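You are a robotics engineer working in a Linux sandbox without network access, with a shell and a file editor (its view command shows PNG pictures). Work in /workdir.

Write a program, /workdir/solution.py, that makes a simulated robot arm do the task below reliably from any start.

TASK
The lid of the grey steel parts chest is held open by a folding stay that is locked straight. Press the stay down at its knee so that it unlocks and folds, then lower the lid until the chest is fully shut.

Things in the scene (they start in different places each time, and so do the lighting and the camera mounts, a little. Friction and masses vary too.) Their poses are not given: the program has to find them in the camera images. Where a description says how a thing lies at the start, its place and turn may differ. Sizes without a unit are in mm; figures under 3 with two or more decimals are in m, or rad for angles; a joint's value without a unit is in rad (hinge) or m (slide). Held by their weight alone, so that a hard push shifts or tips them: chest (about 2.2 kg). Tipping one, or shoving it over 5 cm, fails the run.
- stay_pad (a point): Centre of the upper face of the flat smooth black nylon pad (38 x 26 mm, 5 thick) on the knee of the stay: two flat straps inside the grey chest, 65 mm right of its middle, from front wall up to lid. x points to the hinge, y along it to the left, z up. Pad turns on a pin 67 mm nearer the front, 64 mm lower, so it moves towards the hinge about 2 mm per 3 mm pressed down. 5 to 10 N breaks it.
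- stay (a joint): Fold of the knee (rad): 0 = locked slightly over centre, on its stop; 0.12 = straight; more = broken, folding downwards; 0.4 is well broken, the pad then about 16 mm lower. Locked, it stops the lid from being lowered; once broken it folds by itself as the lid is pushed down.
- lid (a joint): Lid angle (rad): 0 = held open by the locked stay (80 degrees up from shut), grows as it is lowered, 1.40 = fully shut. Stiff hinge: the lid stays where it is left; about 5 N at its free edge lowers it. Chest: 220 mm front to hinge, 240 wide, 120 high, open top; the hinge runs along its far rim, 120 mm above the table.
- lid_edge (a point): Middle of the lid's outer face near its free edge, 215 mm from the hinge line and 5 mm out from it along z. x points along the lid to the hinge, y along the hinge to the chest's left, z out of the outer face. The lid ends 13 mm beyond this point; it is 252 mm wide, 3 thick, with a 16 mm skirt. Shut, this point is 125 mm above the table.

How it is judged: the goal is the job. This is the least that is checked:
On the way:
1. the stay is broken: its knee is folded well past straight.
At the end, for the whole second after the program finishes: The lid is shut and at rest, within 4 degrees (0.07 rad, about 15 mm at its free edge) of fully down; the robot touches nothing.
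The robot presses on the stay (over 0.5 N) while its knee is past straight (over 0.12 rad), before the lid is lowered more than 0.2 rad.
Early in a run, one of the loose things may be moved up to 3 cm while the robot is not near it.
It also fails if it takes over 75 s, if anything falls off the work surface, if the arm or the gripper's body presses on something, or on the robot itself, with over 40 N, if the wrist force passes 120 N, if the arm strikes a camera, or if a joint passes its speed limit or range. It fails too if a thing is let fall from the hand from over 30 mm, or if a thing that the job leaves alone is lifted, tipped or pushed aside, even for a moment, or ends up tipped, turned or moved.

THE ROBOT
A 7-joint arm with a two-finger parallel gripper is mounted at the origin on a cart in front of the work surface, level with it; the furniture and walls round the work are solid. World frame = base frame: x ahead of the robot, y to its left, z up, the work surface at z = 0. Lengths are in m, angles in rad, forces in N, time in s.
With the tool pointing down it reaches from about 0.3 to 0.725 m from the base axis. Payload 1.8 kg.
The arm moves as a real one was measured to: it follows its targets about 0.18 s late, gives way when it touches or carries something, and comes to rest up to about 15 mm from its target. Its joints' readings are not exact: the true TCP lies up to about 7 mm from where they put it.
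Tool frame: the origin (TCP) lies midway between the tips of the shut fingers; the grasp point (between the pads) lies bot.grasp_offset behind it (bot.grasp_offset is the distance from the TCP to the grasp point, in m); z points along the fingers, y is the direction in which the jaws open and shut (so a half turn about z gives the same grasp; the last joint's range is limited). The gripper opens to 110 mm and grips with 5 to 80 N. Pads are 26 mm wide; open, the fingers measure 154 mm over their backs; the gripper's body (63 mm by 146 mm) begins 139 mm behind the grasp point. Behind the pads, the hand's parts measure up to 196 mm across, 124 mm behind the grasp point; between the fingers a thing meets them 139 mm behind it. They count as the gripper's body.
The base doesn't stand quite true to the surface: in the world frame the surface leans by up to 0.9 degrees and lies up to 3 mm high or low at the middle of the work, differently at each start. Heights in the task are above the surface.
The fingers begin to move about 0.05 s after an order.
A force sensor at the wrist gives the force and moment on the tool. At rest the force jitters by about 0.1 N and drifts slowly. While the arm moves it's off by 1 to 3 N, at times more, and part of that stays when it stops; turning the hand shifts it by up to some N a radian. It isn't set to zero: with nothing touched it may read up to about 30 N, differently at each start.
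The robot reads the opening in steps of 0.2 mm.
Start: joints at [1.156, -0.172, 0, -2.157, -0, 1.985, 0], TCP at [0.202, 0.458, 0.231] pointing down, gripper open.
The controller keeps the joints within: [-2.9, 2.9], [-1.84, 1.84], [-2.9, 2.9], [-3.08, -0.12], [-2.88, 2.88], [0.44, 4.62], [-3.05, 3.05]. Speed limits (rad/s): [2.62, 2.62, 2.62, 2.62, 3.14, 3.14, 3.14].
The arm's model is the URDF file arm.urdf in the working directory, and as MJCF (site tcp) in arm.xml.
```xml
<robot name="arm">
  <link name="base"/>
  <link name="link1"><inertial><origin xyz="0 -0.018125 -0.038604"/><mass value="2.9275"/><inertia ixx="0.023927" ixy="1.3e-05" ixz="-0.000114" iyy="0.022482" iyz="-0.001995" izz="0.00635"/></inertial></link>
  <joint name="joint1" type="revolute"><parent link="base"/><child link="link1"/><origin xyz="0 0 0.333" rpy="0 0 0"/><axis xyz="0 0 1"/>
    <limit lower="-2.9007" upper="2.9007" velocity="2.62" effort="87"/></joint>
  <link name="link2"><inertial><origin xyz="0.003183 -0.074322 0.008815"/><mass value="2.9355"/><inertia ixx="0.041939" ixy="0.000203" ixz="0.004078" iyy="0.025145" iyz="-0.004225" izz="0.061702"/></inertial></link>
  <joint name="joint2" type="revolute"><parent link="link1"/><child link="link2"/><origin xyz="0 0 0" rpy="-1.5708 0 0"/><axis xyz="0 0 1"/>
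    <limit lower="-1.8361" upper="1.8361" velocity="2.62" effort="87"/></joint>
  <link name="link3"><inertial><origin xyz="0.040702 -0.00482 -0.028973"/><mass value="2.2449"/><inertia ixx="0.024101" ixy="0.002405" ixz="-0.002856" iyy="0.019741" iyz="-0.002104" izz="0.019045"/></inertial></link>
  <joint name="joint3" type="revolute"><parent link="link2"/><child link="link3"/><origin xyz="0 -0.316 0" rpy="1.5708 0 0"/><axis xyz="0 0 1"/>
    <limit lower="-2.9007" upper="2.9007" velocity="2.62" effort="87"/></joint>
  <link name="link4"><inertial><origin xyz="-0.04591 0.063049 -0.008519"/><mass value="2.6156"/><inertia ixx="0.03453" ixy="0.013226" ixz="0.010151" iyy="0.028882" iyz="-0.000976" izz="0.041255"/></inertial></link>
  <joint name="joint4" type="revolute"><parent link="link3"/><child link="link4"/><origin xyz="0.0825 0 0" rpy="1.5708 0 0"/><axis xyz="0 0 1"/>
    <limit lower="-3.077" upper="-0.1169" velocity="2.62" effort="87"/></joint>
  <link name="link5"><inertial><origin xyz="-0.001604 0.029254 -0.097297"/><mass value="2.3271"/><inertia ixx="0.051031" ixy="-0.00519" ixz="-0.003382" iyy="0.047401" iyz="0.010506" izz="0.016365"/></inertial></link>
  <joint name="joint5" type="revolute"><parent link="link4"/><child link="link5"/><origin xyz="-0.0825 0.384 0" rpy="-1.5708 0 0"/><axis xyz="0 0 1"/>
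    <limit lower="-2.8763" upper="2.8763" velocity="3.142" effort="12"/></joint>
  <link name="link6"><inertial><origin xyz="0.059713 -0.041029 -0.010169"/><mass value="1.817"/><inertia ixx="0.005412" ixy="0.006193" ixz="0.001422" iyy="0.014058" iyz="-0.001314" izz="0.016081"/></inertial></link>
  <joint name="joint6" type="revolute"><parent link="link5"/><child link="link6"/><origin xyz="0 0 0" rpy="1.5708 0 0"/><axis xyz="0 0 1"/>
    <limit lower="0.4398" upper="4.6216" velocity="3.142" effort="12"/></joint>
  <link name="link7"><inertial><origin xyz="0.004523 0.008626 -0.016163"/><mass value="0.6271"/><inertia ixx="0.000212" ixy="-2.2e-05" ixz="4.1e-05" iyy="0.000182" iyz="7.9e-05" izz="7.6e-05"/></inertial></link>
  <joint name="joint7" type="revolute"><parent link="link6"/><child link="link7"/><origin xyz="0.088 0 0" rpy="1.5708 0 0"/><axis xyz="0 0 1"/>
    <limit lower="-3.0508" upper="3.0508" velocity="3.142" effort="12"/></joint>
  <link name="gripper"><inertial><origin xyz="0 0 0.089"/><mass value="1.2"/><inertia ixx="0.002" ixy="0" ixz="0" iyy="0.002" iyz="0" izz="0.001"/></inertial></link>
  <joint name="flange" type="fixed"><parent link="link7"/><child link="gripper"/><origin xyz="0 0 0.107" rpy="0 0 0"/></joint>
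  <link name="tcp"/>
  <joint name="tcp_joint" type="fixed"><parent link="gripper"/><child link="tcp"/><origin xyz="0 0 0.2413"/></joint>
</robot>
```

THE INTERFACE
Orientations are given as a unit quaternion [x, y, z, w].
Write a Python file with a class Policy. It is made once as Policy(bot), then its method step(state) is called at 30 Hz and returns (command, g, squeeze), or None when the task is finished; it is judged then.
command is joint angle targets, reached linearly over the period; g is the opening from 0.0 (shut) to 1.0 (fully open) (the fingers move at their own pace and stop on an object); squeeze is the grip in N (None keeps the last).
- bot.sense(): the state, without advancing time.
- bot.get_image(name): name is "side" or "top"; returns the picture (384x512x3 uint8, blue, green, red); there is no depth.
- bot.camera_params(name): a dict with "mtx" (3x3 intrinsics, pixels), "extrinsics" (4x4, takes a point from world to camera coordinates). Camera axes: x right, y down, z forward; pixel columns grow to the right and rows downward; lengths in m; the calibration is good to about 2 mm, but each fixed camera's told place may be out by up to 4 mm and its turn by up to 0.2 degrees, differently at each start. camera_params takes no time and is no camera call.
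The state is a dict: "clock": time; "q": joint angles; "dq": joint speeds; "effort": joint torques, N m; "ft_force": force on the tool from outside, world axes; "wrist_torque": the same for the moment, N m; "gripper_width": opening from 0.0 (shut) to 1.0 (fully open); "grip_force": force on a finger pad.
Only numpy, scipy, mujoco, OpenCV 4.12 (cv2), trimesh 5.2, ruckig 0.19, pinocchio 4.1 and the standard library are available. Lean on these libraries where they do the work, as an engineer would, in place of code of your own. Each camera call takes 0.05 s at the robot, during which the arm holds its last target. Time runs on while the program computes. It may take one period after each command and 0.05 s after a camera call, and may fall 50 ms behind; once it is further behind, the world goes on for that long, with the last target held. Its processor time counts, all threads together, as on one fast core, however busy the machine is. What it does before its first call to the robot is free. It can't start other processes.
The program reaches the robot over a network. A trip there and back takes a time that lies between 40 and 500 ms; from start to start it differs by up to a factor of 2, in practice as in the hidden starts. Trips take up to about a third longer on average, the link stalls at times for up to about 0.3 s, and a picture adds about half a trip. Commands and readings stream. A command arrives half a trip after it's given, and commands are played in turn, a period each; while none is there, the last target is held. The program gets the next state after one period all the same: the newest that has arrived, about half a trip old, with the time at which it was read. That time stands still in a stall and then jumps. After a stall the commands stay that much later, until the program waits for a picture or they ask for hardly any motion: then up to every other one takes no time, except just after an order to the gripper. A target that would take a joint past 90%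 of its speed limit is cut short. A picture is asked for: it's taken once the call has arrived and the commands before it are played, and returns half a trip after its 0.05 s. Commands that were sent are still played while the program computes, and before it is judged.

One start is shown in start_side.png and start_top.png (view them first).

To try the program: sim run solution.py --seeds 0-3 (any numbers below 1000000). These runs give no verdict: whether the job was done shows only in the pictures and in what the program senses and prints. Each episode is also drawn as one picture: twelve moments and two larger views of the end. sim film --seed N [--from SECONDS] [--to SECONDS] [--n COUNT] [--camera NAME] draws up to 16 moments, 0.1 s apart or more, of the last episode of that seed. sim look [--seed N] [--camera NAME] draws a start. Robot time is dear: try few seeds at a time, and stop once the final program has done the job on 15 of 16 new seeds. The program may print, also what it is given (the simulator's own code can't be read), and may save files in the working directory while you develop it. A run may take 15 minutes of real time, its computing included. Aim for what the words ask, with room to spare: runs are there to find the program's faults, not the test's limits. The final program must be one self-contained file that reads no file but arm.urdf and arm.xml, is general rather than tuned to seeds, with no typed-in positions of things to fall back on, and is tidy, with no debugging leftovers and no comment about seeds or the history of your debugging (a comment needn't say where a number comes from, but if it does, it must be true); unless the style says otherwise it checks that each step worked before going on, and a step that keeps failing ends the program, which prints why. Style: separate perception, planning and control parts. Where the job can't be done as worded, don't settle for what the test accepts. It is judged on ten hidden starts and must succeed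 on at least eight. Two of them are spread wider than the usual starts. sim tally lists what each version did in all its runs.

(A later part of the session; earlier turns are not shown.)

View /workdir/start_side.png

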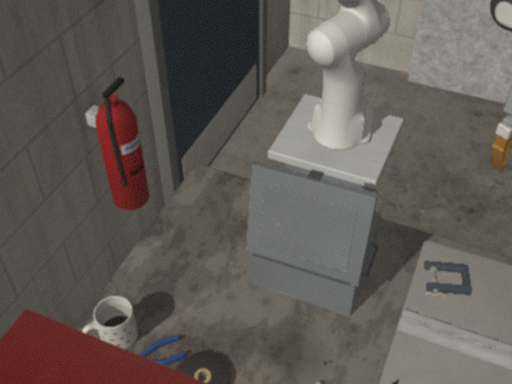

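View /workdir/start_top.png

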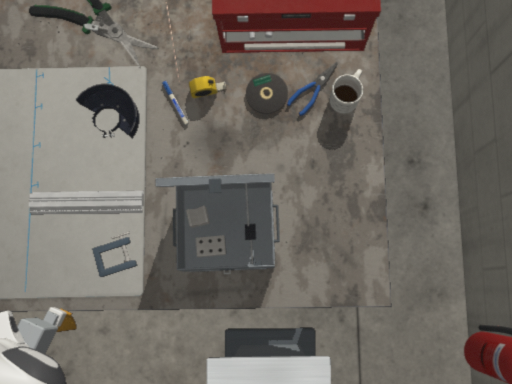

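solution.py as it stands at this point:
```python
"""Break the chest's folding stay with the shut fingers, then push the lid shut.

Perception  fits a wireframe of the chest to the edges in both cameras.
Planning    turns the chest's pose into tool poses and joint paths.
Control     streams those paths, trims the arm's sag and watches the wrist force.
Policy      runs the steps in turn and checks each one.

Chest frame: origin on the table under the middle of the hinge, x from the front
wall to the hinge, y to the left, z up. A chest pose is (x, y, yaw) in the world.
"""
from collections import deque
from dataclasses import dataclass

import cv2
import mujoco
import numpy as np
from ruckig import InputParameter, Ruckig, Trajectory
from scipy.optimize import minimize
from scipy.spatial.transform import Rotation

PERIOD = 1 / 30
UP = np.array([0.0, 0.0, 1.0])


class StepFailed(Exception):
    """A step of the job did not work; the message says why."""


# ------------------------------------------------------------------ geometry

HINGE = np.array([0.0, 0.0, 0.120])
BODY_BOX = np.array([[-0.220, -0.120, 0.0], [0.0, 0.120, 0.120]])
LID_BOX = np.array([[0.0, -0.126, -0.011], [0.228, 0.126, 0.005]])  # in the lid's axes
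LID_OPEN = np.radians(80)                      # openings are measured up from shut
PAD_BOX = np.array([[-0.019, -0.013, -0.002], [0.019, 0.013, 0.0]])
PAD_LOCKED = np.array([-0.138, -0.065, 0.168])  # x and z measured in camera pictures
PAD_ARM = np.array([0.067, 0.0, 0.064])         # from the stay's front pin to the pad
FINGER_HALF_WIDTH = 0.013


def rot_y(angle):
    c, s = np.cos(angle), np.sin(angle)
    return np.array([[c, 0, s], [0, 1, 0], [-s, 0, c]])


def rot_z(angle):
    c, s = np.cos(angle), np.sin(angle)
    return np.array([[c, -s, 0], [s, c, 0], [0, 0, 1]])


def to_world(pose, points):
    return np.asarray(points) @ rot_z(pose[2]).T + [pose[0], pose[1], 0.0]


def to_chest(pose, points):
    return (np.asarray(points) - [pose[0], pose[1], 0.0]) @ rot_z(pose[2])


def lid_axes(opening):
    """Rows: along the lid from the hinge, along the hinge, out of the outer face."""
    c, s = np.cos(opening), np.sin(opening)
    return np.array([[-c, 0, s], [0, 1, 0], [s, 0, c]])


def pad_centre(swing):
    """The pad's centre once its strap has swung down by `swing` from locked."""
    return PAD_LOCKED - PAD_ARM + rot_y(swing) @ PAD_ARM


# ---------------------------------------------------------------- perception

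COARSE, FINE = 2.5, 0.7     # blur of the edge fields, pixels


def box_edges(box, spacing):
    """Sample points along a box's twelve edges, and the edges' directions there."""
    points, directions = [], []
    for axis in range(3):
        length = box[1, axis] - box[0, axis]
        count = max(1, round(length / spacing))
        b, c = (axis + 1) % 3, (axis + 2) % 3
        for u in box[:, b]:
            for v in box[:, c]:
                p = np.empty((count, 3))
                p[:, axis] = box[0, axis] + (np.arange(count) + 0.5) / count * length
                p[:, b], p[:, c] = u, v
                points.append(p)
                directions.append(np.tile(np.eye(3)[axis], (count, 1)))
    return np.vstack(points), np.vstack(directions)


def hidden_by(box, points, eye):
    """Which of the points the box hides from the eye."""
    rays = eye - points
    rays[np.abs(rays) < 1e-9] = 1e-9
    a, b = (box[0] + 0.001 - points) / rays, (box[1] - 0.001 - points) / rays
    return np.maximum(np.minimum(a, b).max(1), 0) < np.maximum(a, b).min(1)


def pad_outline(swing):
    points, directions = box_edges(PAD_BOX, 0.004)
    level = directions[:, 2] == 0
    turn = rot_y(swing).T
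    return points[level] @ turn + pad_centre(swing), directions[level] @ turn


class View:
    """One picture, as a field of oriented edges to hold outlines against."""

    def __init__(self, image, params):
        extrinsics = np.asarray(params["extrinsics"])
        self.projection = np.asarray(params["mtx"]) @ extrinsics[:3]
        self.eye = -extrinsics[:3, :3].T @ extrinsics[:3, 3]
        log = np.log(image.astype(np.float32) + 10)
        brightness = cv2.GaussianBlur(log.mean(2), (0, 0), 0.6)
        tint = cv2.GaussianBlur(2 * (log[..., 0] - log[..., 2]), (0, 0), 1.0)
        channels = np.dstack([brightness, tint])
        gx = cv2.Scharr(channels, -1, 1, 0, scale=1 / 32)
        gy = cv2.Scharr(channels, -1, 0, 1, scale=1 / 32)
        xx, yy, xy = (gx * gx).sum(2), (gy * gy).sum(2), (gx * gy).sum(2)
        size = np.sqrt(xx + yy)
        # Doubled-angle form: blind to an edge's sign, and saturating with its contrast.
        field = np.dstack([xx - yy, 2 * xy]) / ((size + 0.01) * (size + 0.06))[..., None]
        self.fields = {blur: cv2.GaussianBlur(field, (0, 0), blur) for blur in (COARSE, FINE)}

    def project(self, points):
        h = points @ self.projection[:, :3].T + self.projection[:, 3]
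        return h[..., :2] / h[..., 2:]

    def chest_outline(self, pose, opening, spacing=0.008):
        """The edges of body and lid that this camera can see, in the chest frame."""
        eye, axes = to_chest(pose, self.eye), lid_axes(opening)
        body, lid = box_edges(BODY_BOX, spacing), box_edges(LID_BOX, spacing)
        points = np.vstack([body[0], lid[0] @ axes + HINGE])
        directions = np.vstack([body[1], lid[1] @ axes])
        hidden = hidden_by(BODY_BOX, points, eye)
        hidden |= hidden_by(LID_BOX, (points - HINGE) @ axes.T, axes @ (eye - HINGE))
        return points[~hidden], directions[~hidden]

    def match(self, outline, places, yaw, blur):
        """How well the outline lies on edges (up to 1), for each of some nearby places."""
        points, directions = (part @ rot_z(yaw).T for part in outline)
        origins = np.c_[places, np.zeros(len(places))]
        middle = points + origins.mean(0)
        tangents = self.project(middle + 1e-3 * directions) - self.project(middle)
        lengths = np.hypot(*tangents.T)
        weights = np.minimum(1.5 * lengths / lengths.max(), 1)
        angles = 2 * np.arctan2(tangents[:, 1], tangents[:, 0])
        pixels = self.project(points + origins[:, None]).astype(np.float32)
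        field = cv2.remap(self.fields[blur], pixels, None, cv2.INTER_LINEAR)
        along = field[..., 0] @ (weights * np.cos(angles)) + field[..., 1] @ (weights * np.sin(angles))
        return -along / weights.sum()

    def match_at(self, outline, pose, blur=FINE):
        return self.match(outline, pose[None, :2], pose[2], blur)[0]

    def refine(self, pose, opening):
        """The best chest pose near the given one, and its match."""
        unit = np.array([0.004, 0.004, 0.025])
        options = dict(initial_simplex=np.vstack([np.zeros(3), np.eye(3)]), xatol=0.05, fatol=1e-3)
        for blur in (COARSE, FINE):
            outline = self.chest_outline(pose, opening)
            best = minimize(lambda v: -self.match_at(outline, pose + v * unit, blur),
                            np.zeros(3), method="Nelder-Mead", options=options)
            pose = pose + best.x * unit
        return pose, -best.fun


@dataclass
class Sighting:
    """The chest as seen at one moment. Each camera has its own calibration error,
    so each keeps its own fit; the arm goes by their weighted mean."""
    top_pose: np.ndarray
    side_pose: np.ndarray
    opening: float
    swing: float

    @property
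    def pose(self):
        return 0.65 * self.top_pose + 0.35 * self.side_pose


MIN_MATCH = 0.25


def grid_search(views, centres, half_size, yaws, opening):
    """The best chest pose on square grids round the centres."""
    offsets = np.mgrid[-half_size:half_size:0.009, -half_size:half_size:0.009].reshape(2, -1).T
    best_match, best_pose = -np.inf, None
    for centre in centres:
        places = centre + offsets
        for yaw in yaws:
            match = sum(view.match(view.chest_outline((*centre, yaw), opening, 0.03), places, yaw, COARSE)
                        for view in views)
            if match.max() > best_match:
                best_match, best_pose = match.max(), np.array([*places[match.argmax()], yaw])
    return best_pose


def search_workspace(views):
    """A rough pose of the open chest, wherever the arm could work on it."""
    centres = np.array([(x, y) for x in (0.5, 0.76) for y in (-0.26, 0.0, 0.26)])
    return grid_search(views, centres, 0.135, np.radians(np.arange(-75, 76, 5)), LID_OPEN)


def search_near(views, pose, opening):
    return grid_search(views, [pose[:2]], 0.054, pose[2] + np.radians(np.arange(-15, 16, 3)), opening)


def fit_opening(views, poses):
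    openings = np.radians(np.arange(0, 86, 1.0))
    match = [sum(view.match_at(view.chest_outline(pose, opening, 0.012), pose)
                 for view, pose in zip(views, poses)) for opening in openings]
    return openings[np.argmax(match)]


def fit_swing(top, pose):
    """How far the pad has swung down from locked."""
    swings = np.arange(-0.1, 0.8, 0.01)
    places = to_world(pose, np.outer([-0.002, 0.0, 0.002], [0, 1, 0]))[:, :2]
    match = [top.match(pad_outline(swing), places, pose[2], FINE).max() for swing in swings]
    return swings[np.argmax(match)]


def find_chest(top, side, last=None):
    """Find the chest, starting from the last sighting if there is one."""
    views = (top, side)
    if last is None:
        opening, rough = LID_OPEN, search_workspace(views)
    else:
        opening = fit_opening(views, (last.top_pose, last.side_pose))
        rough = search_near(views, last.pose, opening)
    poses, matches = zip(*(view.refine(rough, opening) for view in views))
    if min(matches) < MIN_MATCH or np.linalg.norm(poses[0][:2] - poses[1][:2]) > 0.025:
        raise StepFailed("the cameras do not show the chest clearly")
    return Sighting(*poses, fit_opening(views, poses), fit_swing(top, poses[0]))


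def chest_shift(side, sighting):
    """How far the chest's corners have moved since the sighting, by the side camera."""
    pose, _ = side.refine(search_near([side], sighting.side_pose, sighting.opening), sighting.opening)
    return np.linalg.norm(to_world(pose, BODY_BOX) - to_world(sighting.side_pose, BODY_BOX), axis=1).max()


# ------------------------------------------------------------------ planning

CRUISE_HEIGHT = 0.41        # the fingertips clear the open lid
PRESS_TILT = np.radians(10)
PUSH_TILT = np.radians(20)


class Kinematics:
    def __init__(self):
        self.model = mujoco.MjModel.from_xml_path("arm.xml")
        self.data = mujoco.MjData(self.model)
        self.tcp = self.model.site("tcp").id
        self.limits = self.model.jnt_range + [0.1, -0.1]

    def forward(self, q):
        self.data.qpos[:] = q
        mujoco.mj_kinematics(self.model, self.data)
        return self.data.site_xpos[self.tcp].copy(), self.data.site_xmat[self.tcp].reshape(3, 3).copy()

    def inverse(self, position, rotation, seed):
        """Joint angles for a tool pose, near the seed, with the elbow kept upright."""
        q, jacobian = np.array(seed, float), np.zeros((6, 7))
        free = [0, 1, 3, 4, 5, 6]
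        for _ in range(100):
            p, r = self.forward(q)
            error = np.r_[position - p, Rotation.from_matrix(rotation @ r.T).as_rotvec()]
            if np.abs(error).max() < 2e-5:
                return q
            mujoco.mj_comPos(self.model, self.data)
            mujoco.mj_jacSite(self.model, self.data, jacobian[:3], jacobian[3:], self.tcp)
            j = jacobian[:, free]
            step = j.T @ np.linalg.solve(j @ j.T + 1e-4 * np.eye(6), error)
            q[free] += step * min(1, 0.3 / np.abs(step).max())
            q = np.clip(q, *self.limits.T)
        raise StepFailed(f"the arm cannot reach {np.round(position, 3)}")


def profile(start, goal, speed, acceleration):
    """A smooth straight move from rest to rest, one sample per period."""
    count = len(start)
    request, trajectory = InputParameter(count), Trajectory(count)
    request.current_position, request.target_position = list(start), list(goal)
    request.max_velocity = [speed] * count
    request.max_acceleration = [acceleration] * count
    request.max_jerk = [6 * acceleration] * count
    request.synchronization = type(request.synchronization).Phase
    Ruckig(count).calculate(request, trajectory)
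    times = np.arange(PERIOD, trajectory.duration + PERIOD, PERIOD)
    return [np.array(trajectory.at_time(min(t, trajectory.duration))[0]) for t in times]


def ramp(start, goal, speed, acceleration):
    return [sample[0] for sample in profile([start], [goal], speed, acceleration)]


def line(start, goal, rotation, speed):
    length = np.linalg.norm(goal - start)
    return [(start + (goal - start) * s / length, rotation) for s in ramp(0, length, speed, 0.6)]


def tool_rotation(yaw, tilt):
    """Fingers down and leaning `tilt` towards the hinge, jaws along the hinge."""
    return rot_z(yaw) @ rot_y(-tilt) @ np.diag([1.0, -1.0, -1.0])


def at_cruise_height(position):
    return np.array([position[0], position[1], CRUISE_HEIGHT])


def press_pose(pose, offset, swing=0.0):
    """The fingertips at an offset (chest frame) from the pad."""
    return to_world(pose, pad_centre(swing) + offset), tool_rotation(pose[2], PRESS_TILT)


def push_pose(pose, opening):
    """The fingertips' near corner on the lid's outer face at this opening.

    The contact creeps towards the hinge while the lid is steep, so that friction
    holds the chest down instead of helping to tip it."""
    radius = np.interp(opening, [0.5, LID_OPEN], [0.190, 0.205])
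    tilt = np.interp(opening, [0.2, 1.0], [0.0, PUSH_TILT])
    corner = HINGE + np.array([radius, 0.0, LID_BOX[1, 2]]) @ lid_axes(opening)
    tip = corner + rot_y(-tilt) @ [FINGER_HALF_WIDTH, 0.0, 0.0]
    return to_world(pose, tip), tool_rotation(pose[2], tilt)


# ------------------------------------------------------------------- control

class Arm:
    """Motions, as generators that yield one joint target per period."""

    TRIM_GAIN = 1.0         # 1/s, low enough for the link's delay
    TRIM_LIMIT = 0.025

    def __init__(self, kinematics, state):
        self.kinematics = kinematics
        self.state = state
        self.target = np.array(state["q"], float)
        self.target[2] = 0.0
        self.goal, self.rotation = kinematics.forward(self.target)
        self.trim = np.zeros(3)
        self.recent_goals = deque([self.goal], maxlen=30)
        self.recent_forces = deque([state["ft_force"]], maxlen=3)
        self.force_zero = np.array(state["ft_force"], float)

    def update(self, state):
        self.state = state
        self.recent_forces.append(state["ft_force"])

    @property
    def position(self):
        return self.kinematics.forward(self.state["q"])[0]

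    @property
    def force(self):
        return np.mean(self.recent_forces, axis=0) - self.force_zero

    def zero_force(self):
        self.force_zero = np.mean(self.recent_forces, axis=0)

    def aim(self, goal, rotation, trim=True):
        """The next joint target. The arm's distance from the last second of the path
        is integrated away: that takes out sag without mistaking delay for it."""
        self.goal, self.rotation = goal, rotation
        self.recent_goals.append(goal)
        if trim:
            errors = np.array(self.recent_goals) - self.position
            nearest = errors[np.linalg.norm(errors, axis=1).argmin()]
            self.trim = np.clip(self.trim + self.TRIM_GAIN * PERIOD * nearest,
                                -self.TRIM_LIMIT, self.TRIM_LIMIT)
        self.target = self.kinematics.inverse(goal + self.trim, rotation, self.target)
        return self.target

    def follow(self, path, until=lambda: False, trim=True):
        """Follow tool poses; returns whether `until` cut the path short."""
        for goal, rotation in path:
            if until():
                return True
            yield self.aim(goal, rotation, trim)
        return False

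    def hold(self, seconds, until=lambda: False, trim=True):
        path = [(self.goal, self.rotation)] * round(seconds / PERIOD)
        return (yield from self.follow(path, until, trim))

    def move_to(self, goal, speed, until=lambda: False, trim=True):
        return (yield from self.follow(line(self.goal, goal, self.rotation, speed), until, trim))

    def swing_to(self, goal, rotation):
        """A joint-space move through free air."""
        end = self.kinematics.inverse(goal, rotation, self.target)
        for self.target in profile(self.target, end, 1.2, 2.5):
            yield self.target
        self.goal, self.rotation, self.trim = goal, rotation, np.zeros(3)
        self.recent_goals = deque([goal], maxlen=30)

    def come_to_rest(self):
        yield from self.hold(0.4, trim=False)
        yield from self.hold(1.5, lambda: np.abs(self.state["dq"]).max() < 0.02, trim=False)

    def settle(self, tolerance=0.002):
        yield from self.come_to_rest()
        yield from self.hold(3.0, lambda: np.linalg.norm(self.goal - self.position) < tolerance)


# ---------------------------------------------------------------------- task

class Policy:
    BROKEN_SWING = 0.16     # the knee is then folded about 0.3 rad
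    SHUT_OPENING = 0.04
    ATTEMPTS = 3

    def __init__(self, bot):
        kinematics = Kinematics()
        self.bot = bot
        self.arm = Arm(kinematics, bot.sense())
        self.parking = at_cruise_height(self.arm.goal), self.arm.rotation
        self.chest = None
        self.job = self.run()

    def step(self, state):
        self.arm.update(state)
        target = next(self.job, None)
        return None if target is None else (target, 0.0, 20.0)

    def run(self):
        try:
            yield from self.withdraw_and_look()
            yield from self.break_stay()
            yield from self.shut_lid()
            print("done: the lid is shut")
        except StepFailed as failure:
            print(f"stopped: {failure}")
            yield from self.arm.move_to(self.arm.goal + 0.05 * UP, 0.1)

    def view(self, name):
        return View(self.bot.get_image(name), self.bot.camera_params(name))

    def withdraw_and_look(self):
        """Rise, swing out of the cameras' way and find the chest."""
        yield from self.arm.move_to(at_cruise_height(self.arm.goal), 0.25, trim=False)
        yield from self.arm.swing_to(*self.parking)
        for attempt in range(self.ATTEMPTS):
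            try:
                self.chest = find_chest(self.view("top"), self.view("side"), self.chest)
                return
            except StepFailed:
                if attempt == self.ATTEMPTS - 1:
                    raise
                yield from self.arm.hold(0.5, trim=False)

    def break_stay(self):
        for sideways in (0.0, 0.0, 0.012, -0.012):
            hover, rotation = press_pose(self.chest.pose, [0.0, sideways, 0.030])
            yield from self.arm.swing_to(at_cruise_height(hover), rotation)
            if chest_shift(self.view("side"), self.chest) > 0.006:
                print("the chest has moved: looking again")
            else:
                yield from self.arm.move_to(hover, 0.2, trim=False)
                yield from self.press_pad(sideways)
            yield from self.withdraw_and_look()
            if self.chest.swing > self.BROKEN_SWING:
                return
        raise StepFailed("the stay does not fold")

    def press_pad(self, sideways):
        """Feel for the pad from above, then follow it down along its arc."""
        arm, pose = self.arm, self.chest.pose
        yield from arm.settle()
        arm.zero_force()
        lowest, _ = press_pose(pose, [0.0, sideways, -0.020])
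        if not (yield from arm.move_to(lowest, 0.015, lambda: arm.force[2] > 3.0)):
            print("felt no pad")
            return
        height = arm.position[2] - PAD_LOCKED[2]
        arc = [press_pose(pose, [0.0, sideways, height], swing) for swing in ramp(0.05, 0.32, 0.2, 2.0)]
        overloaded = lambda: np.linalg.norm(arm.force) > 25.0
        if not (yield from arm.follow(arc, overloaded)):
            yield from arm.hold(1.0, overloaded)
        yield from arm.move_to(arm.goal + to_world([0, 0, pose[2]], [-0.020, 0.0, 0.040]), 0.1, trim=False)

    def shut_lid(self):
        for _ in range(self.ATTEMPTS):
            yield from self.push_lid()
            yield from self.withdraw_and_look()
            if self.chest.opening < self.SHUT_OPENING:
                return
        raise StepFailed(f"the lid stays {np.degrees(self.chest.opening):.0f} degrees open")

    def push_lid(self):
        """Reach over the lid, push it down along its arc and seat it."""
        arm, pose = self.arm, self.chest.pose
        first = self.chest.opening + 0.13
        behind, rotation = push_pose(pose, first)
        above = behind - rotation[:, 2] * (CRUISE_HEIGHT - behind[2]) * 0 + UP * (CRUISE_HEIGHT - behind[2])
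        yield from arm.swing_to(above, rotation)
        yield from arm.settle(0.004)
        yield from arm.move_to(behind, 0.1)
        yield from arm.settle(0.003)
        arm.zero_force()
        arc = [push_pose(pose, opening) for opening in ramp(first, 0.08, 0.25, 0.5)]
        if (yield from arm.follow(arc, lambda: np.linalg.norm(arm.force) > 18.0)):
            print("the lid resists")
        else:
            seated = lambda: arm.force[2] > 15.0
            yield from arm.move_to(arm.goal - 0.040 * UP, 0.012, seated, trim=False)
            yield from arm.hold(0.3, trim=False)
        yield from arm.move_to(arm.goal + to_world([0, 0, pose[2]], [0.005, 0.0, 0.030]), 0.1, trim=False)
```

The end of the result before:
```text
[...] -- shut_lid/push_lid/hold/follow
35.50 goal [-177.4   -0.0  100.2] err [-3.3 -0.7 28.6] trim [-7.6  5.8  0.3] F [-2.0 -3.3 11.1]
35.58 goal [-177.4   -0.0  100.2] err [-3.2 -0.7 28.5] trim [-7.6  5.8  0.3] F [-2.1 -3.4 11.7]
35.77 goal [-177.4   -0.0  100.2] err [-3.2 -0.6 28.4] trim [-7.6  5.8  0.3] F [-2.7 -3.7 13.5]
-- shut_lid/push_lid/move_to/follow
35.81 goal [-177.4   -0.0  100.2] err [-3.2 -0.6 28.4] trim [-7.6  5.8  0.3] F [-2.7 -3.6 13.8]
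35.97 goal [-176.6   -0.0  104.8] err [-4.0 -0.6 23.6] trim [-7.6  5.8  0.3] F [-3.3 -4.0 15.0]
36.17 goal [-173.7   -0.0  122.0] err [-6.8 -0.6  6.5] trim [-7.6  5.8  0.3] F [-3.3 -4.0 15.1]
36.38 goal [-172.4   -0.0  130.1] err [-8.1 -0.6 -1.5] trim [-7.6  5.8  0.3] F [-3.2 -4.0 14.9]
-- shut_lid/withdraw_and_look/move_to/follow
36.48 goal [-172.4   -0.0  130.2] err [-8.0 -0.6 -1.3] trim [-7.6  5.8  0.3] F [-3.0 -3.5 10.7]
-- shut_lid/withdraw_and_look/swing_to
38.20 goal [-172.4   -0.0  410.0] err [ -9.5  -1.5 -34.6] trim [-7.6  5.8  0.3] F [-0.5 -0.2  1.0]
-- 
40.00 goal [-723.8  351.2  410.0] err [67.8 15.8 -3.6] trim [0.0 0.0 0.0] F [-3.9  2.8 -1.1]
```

```bash
cd /workdir; python3 - <<'E'
s=open('solution.py').read()
def rep(a,b):
    global s
    assert s.count(a)==1,a
    s=s.replace(a,b)
rep('''    """The best chest pose on square grids round the centres."""''','''    """The best match, and its chest pose, on square grids round the centres."""''')
rep("    return best_pose\n","    return best_match, best_pose\n")
rep('''    """A rough pose of the open chest, wherever the arm could work on it."""''','''    """Search for the open chest wherever the arm could work on it."""''')
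rep('''        opening, rough = LID_OPEN, search_workspace(views)
    else:
        opening = fit_opening(views, (last.top_pose, last.side_pose))
        rough = search_near(views, last.pose, opening)
    poses, matches = zip(*(view.refine(rough, opening) for view in views))
    if min''','''        guesses = [(*search_workspace(views), LID_OPEN)]
    else:
        openings = {last.opening, 0.0, fit_opening(views, (last.top_pose, last.side_pose))}
        guesses = [(*search_near(views, last.pose, opening), opening) for opening in openings]
    _, rough, opening = max(guesses, key=lambda guess: guess[0])
    for _ in range(2):
        poses, matches = zip(*(view.refine(rough, opening) for view in views))
        opening = fit_opening(views, poses)
    if min''')
rep("Sighting(*poses, fit_opening(views, poses), fit_swing","Sighting(*poses, opening, fit_swing")
rep('''    pose, _ = side.refine(search_near([side], sighting.side_pose, sighting.opening), sighting.opening)
''','''    _, rough = search_near([side], sighting.side_pose, sighting.opening)
    pose, _ = side.refine(rough, sighting.opening)
''')
rep("np.interp(opening, [0.5, LID_OPEN], [0.190, 0.205])","np.interp(opening, [0.7, 1.1, 1.5], [0.185, 0.191, 0.208])")
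i=s.index("# ---------------------------------------------------------------------- task")
s=s[:i]+'''# ---------------------------------------------------------------------- task

class Policy:
    BROKEN_SWING = 0.16     # the knee is then folded about 0.3 rad
    SHUT_OPENING = 0.04
    LAST_START = 56.0       # s; a try begun later could not finish in time
    LOOKS = 3
    PUSHES = 3
    PRESS_OFFSETS = (0.0, 0.012, -0.012)    # sideways from the pad's centre, one per try

    def __init__(self, bot):
        kinematics = Kinematics()
        self.bot = bot
        self.arm = Arm(kinematics, bot.sense())
        self.parking = at_cruise_height(self.arm.goal), self.arm.rotation
        self.chest = None
        self.job = self.run()

    def step(self, state):
        self.arm.update(state)
        target = next(self.job, None)
        return None if target is None else (target, 0.0, 20.0)

    def run(self):
        try:
            yield from self.withdraw_and_look()
            yield from self.break_stay()
            yield from self.shut_lid()
            print("done: the stay is folded and the lid is shut")
        except StepFailed as failure:
            print(f"stopped: {failure}")

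    def view(self, name):
        return View(self.bot.get_image(name), self.bot.camera_params(name))

    def check_time(self, task):
        if self.arm.state["clock"] > self.LAST_START:
            raise StepFailed(f"no time left to {task}")

    def withdraw_and_look(self):
        """Rise, swing out of the cameras' way and find the chest."""
        yield from self.arm.move_to(at_cruise_height(self.arm.goal), 0.25, trim=False)
        yield from self.arm.swing_to(*self.parking)
        for _ in range(self.LOOKS):
            # Side first: a move of the chest between the two pictures then shows in chest_shift.
            side = self.view("side")
            sighting = find_chest(self.view("top"), side, self.chest)
            if sighting is not None:
                self.chest = sighting
                return
            yield from self.arm.hold(0.5, trim=False)
        raise StepFailed("the cameras do not show the chest clearly")

    def break_stay(self):
        for sideways in self.PRESS_OFFSETS:
            self.check_time("break the stay")
            yield from self.approach_pad()
            yield from self.press_pad(sideways)
            yield from self.withdraw_and_look()
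            if self.chest.swing > self.BROKEN_SWING:
                return
            print("the stay is still locked")
        raise StepFailed("the stay does not fold")

    def approach_pad(self):
        """Bring the fingers over the pad, making sure that the chest is still where it was seen."""
        for _ in range(self.LOOKS):
            hover, rotation = press_pose(self.chest.pose, [0.0, 0.0, 0.060])
            yield from self.arm.swing_to(at_cruise_height(hover), rotation)
            yield from self.arm.move_to(hover, 0.2, trim=False)
            if chest_shift(self.view("side"), self.chest) < 0.005:
                return
            print("the chest has moved: looking again")
            yield from self.withdraw_and_look()
        raise StepFailed("the chest does not stay where it was seen")

    def press_pad(self, sideways):
        """Feel for the pad from above, then follow it down along its arc."""
        arm, pose = self.arm, self.chest.pose
        yield from arm.move_to(press_pose(pose, [0.0, sideways, 0.028])[0], 0.1, trim=False)
        yield from arm.settle(0.002)
        arm.zero_force()

        def height():
            return arm.position[2] - PAD_LOCKED[2]

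        def touching():
            return height() < 0.016 and arm.force[2] > 2.2

        def overloaded():
            return np.linalg.norm(arm.force) > 22.0

        lowest, _ = press_pose(pose, [0.0, sideways, -0.022])
        if not ((yield from arm.move_to(lowest, 0.015, touching)) or (yield from arm.hold(0.6, touching))):
            print("felt no pad")
            return
        offset = [0.0, sideways, max(height(), -0.008)]
        arc = [press_pose(pose, offset, swing) for swing in ramp(0.10, 0.32, 0.2, 2.0)]
        if not (yield from arm.follow(arc, overloaded)):
            yield from arm.hold(1.0, overloaded)
        yield from arm.move_to(arm.goal + rot_z(pose[2]) @ [-0.020, 0.0, 0.040], 0.1, trim=False)

    def shut_lid(self):
        for _ in range(self.PUSHES):
            self.check_time("shut the lid")
            yield from self.push_lid()
            yield from self.withdraw_and_look()
            if self.chest.opening < self.SHUT_OPENING:
                return
            print(f"the lid is still {np.degrees(self.chest.opening):.0f} degrees open")
        raise StepFailed("the lid does not shut")

    def push_lid(self):
        """Reach over the lid, push it down along its arc and press it home."""
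        arm, pose = self.arm, self.chest.pose
        first = self.chest.opening + 0.17
        behind, rotation = push_pose(pose, first)
        yield from arm.swing_to(at_cruise_height(behind), rotation)
        yield from arm.settle(0.006)
        yield from arm.move_to(behind, 0.1)
        yield from arm.settle(0.005)
        arm.zero_force()
        arc = [push_pose(pose, opening) for opening in ramp(first, 0.04, 0.25, 0.5)]
        if (yield from arm.follow(arc, lambda: np.linalg.norm(arm.force) > 15.0)):
            print("the lid resists")
        elif not (yield from arm.move_to(arm.goal - 0.045 * UP, 0.012, lambda: arm.force[2] > 9.0, trim=False)):
            print("did not feel the lid seat")
        yield from arm.move_to(arm.goal + rot_z(pose[2]) @ [0.005, 0.0, 0.040], 0.1, trim=False)
'''
rep('''        raise StepFailed("the cameras do not show the chest clearly")
    return Sighting''','''        return None
    return Sighting''')
rep('"""Find the chest, starting from the last sighting if there is one."""','"""Find the chest, starting from the last sighting if there is one; None if it is unclear."""')
rep("def settle(self, tolerance=0.002)","def settle(self, tolerance)")
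open('solution.py','w').write(s)
E
cat >> dbg_tail.py <<'E'

_cs=chest_shift
def chest_shift(a,b):
    r=_cs(a,b); print('shift %.1f'%(r*1e3)); return r
E
cat > summ.py <<'E'
import pickle,sys,glob,os,numpy as np
from solution import *
np.set_printoptions(precision=1,suppress=True,linewidth=200,floatmode='fixed')
for f in sorted(glob.glob('data/run_*.pk'),key=os.path.getmtime)[-int(sys.argv[1]):]:
    log,imgs,sights=pickle.load(open(f,'rb'))
    A=np.array([l[:-1] for l in log],float);ph=np.array([l[-1] for l in log])
    sg=[s for s in sights if s[4]<.16 and s[3]>1][-1]
    pose=.65*sg[1]+.35*sg[2];R=rot_z(pose[2]);P=to_chest(pose,A[:,4:7])*1e3;F=A[:,13:16]@R
    i=np.where(ph=='break_stay/press_pad/follow')[0]
    if len(i)==0: print(f,'no press');continue
    w=slice(i[0],i[-1]+45)
    j=np.where(ph=='shut_lid/push_lid/follow')[0]
    if len(j)==0: print(f,'no push');continue
    k=j[np.hypot(*F[j,:2].T).argmax()]
    e=np.arange(j[-1],min(j[-1]+150,len(A)));e=e[P[e,2].argmin()]
    print(f[9:-3],'touch',P[i[0]],'depth %.0f'%(P[i[0],2]-P[w,2].min()),'Fmax %.1f'%np.linalg.norm(F[w],axis=1).max(),'| lid Fh',F[k],'at z %.0f'%P[k,2],'| seat',P[e],F[e],'| moved',(sights[-1][1]-sg[1])*1e3)
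E
cat solution.py dbg_tail.py > dbg.py; sim run dbg.py --seeds 1-4; python3 summ.py 4
```

```text
seed 1: ran (38.18 s, 2.18 s of it while the program computed)
  peaks (forces smoothed over 0.04 s; joint_speed as a share of its limit): {'wrist_N': 10.68, 'joint_speed': 0.46}
  printed:
    t=1.2 [0.6958 0.1278 0.1221] [0.6998 0.1229 0.1273] open 80.0 swing -0.01
    shift 0.3
    t=16.3 [0.6945 0.1277 0.1228] [0.6992 0.1229 0.1276] open 79.0 swing 0.28
    done: the stay is folded and the lid is shut
    t=35.8 [0.6961 0.1282 0.1287] [0.6975 0.1239 0.1317] open 0.0 swing 0.11
    log 695_127
seed 2: ran (38.4 s, 2.18 s of it while the program computed)
  peaks (forces smoothed over 0.04 s; joint_speed as a share of its limit): {'wrist_N': 12.71, 'joint_speed': 0.46}
  printed:
    t=1.2 [0.5548 0.0481 0.0978] [0.5611 0.0556 0.1122] open 80.0 swing 0.01
    shift 0.8
    t=18.1 [0.5534 0.0473 0.0958] [0.5607 0.055  0.1115] open 79.0 swing 0.33
    done: the stay is folded and the lid is shut
    t=36.0 [0.5562 0.0506 0.1024] [0.5616 0.056  0.117 ] open 0.0 swing 0.79
    log 554_48
seed 3: ran (41.74 s, 2.22 s of it while the program computed)
  peaks (forces smoothed over 0.04 s; joint_speed as a share of its limit): {'wrist_N': 12.68, 'joint_speed': 0.46}
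  printed:
    t=1.2 [0.5976 0.0245 0.3712] [0.6005 0.0288 0.3654] open 80.0 swing 0.02
    shift 0.2
    t=19.6 [0.5986 0.0246 0.3726] [0.6013 0.029  0.3668] open 78.0 swing 0.32
    done: the stay is folded and the lid is shut
    t=39.0 [0.6008 0.0257 0.3751] [0.6031 0.0292 0.37  ] open 0.0 swing 0.75
    log 597_24
seed 4: ran (40.2 s, 2.14 s of it while the program computed)
  peaks (forces smoothed over 0.04 s; joint_speed as a share of its limit): {'wrist_N': 11.99, 'joint_speed': 0.48}
  printed:
    t=1.2 [ 0.7064 -0.1095 -0.4182] [ 0.713  -0.1119 -0.416 ] open 80.0 swing 0.01
    shift 0.4
    t=17.8 [ 0.7052 -0.1092 -0.4184] [ 0.7119 -0.1114 -0.4147] open 79.0 swing 0.33
    done: the stay is folded and the lid is shut
    t=37.6 [ 0.7081 -0.1096 -0.4176] [ 0.7108 -0.1133 -0.4159] open 0.0 swing -0.10
    log 706_-109
seed 1 drawn, picture: /workdir/pics/film_17_1.png
seed 2 drawn, picture: /workdir/pics/film_17_2.png
seed 3 drawn, picture: /workdir/pics/film_17_3.png
seed 4 drawn, picture: /workdir/pics/film_17_4.png
4 run
695_127 touch [-137.7  -65.1  172.5] depth 17 Fmax 6.8 | lid Fh [ 5.9 -0.5  2.3] at z 327 | seat [-172.6   -1.6  126.9] [-1.2 -1.2 10.5] | moved [0.3 0.4 6.5]
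706_-109 touch [-137.5  -65.0  176.0] depth 17 Fmax 6.6 | lid Fh [6.2 0.5 0.7] at z 329 | seat [-173.4   -1.0  129.9] [-1.1 -3.3 11.5] | moved [ 1.6 -0.1  0.6]
597_24 touch [-137.4  -65.0  168.7] depth 18 Fmax 6.5 | lid Fh [5.9 0.1 1.8] at z 325 | seat [-169.6    0.5  122.4] [-1.4  2.3 11.9] | moved [3.3 1.2 4.0]
554_48 touch [-137.3  -65.5  171.6] depth 19 Fmax 6.8 | lid Fh [ 6.3 -0.1  0.7] at z 326 | seat [-173.2    0.5  126.1] [-2.9  1.0 12.1] | moved [1.5 2.5 4.6]
```

View /workdir/pics/film_17_2.png

```bash
cd /workdir; sim film --seed 2 --from 9 --to 27 --n 16; cat > v3.py <<'E'
import pickle,sys,glob,os,numpy as np
from solution import *
rows=[]
for f in sorted(glob.glob('data/run_*.pk'),key=os.path.getmtime)[-int(sys.argv[1]):]:
    log,imgs,sights=pickle.load(open(f,'rb'))
    tops=[i for i in imgs if i[1]=='top'];sides=[i for i in imgs if i[1]=='side'];row=[]
    for im,s,pt,h in((tops[0],sights[0],PAD_LOCKED,40),(tops[-2],sights[-2],PAD_LOCKED,40),(sides[-3],sights[0],[-.1,-.03,.25],80),(sides[-1],sights[-1],[-.1,0,.1],80)):
        v=View(im[2],im[3]);c=v.project(to_world(s[1],pt))-h;k=160/h
        o=cv2.warpAffine(np.clip(im[2]*1.5,0,255).astype('uint8'),np.array([[k,0,-k*c[0]],[0,k,-k*c[1]]]),(320,320),flags=cv2.INTER_CUBIC)
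        if h==40:
            for u in (v.project(to_world(s[1],pad_outline(s[4])[0]))-c)*k: cv2.circle(o,tuple(np.round(u).astype(int)),0,(0,0,255),-1)
            print(f,' '.join('%.2f'%v.match_at(pad_outline(w),s[1]) for w in np.arange(-.05,.7,.05)))
        row.append(o)
    ms=[View(im[2],im[3]).refine(p,sights[-1][3])[1] for im,p in((tops[-1],sights[-1][1]),(sides[-1],sights[-1][2]))];print('final match',ms)
    rows.append(np.hstack(row))
cv2.imwrite('pics/z.png',np.vstack(rows))
E
python3 v3.py 4; ls -t pics | head -3
```

View /workdir/pics/z.png

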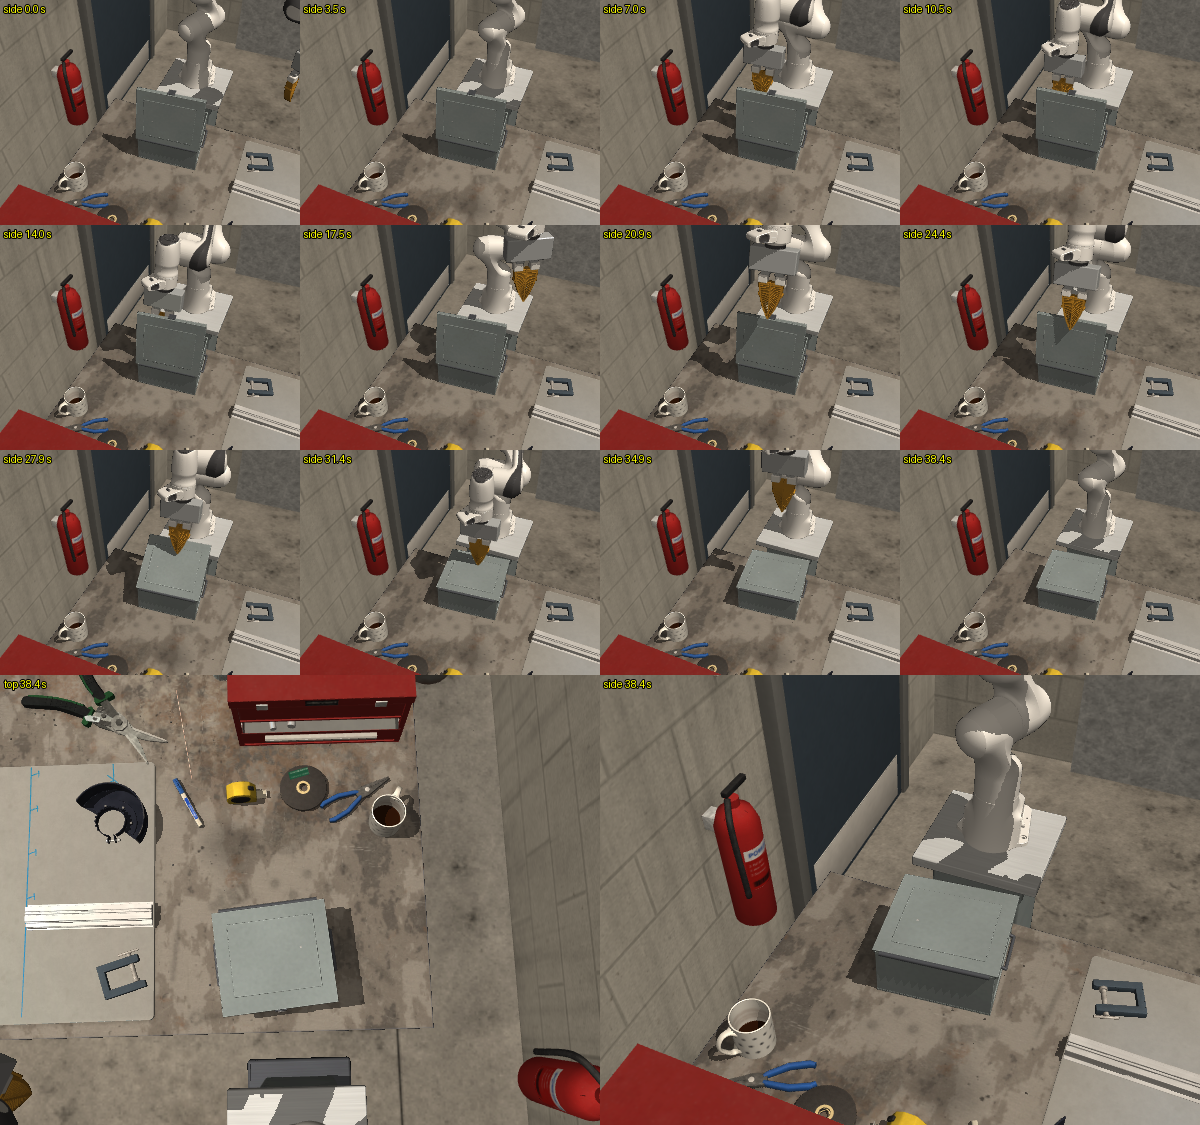

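```text
picture: /workdir/pics/part_0_2.png
data/run_695_127.pk 0.49 0.52 0.44 0.33 0.24 0.20 0.18 0.16 0.15 0.14 0.13 0.13 0.12 0.12 0.13
data/run_695_127.pk 0.13 0.10 0.13 0.21 0.32 0.40 0.44 0.45 0.42 0.38 0.34 0.32 0.30 0.30 0.30
final match [np.float64(0.564732626676054), np.float64(0.5019063899079279)]
data/run_706_-109.pk 0.48 0.55 0.51 0.41 0.32 0.26 0.23 0.22 0.21 0.20 0.19 0.18 0.18 0.18 0.18
data/run_706_-109.pk 0.14 0.14 0.16 0.22 0.31 0.42 0.50 0.55 0.55 0.53 0.50 0.48 0.46 0.44 0.42
final match [np.float64(0.6441758958273772), np.float64(0.5058771915555982)]
data/run_597_24.pk 0.32 0.41 0.41 0.36 0.27 0.21 0.17 0.15 0.13 0.10 0.08 0.06 0.04 0.02 -0.00
data/run_597_24.pk 0.09 0.08 0.07 0.14 0.25 0.35 0.45 0.50 0.49 0.46 0.41 0.38 0.36 0.34 0.33
final match [np.float64(0.5727250311756826), np.float64(0.461698964553597)]
data/run_554_48.pk 0.47 0.56 0.52 0.39 0.28 0.22 0.18 0.16 0.14 0.12 0.11 0.10 0.09 0.08 0.07
data/run_554_48.pk 0.13 0.14 0.14 0.15 0.22 0.35 0.46 0.52 0.52 0.49 0.44 0.39 0.37 0.36 0.35
final match [np.float64(0.6079963140552935), np.float64(0.5029762034043093)]
z.png
part_0_2.png
film_17_4.png
```

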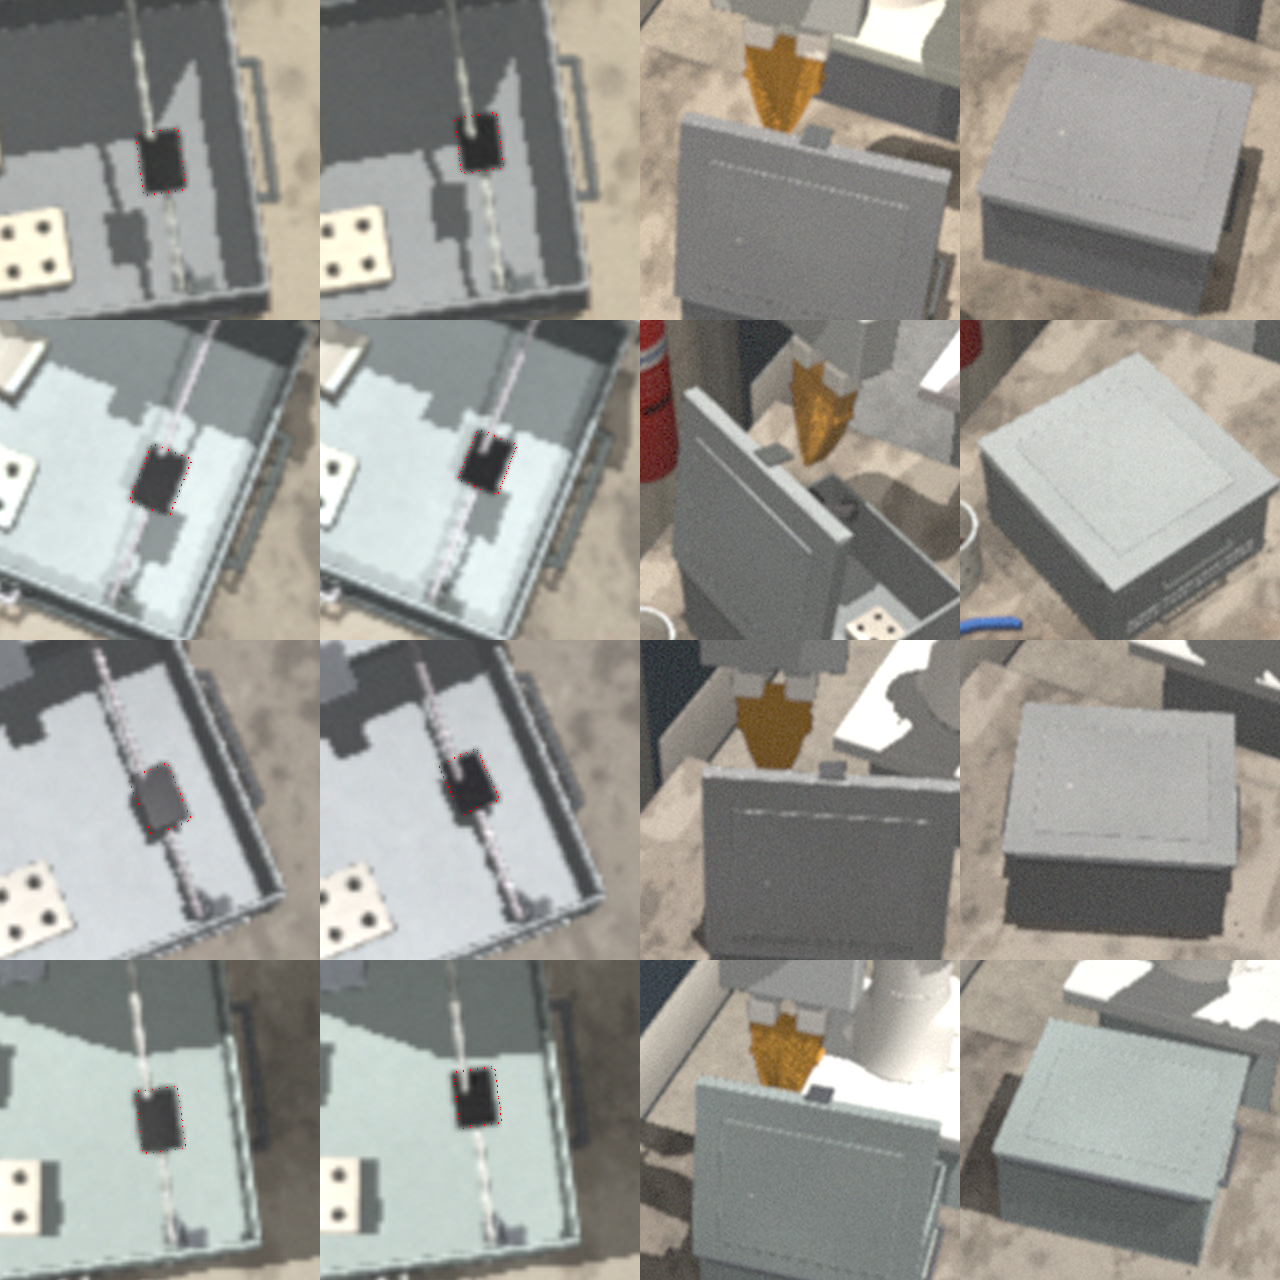

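```bash
cd /workdir; sed -i 's/np.interp(opening, \[0.7, 1.1, 1.5\], \[0.185, 0.191, 0.208\])/np.interp(opening, [0.7, 1.1, 1.45], [0.180, 0.184, 0.208])/' solution.py
cat > t4.py <<'E'
from solution import *
K=Kinematics();q0=np.array([1.156,-0.172,0,-2.157,0,1.985,0]);p,r=K.forward(q0);qp=K.inverse(at_cruise_height(p),r,q0)
for x in(.50,.56,.7,.74,.78,.82):
  for y in(-.28,0,.22):
    o=[]
    for yaw in(-.9,-.4,0,.4,.8):
      pose=np.array([x,y,yaw])
      try:
        h,r=press_pose(pose,[0,0,-.03]);q1=K.inverse(at_cruise_height(h),r,qp);q2=K.inverse(h,r,q1)
        b,r=push_pose(pose,1.39+.17);q3=K.inverse(at_cruise_height(b)+rot_z(yaw)@[.012,0,.006],r,qp);Q=[q1,q2,q3]
        for a in np.arange(1.55,-.1,-.05):Q.append(K.inverse(*push_pose(pose,a),Q[-1]))
        z=min(K.forward(qp+(q-qp)*s)[0][2] for q in(q1,q3) for s in np.linspace(0,1,20));Q=np.array(Q)
        o.append('%.2f..%.2f z%.2f'%(Q[:,3].min(),Q[:,3].max(),z))
      except StepFailed:o.append('      FAIL        ')
    print(x,'%5.2f'%y,' | '.join(o))
E
python3 t4.py
```

```text
0.5 -0.28 -2.74..-1.84 z0.41 | -2.66..-1.87 z0.41 | -2.54..-1.82 z0.41 | -2.37..-1.57 z0.41 | -2.14..-1.14 z0.41
0.5  0.00 -2.78..-1.93 z0.41 | -2.94..-2.05 z0.41 | -2.90..-2.08 z0.41 | -2.78..-2.05 z0.41 | -2.64..-1.87 z0.41
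0.5  0.22 -2.41..-1.63 z0.41 | -2.70..-1.82 z0.41 | -2.81..-1.92 z0.41 | -2.78..-1.95 z0.41 | -2.66..-1.92 z0.41
0.56 -0.28 -2.58..-1.64 z0.41 | -2.52..-1.69 z0.41 | -2.39..-1.64 z0.41 | -2.22..-1.40 z0.41 | -1.98..-0.77 z0.41
0.56  0.00 -2.62..-1.75 z0.41 | -2.77..-1.88 z0.41 | -2.73..-1.91 z0.41 | -2.61..-1.88 z0.41 | -2.46..-1.70 z0.41
0.56  0.22 -2.27..-1.43 z0.41 | -2.56..-1.64 z0.41 | -2.66..-1.75 z0.41 | -2.61..-1.78 z0.41 | -2.48..-1.74 z0.41
0.7 -0.28 -2.14..-0.86 z0.41 | -2.12..-1.02 z0.41 | -1.96..-0.94 z0.41 |       FAIL         |       FAIL        
0.7  0.00 -2.18..-1.09 z0.41 | -2.35..-1.32 z0.41 | -2.30..-1.37 z0.41 | -2.16..-1.32 z0.41 | -1.98..-1.07 z0.41
0.7  0.22       FAIL         | -2.16..-0.95 z0.41 | -2.24..-1.13 z0.41 | -2.15..-1.16 z0.41 | -2.00..-1.06 z0.41
0.74 -0.28       FAIL         |       FAIL         |       FAIL         |       FAIL         |       FAIL        
0.74  0.00 -2.04..-0.62 z0.41 | -2.21..-1.05 z0.41 | -2.17..-1.12 z0.41 | -2.01..-1.05 z0.41 | -1.82..-0.61 z0.41
0.74  0.22       FAIL         |       FAIL         | -2.10..-0.76 z0.41 | -2.00..-0.82 z0.41 |       FAIL        
0.78 -0.28       FAIL         |       FAIL         |       FAIL         |       FAIL         |       FAIL        
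0.78  0.00       FAIL         |       FAIL         | -2.02..-0.70 z0.41 |       FAIL         |       FAIL        
0.78  0.22       FAIL         |       FAIL         |       FAIL         |       FAIL         |       FAIL        
0.82 -0.28       FAIL         |       FAIL         |       FAIL         |       FAIL         |       FAIL        
0.82  0.00       FAIL         |       FAIL         |       FAIL         |       FAIL         |       FAIL        
0.82  0.22       FAIL         |       FAIL         |       FAIL         |       FAIL         |       FAIL
```

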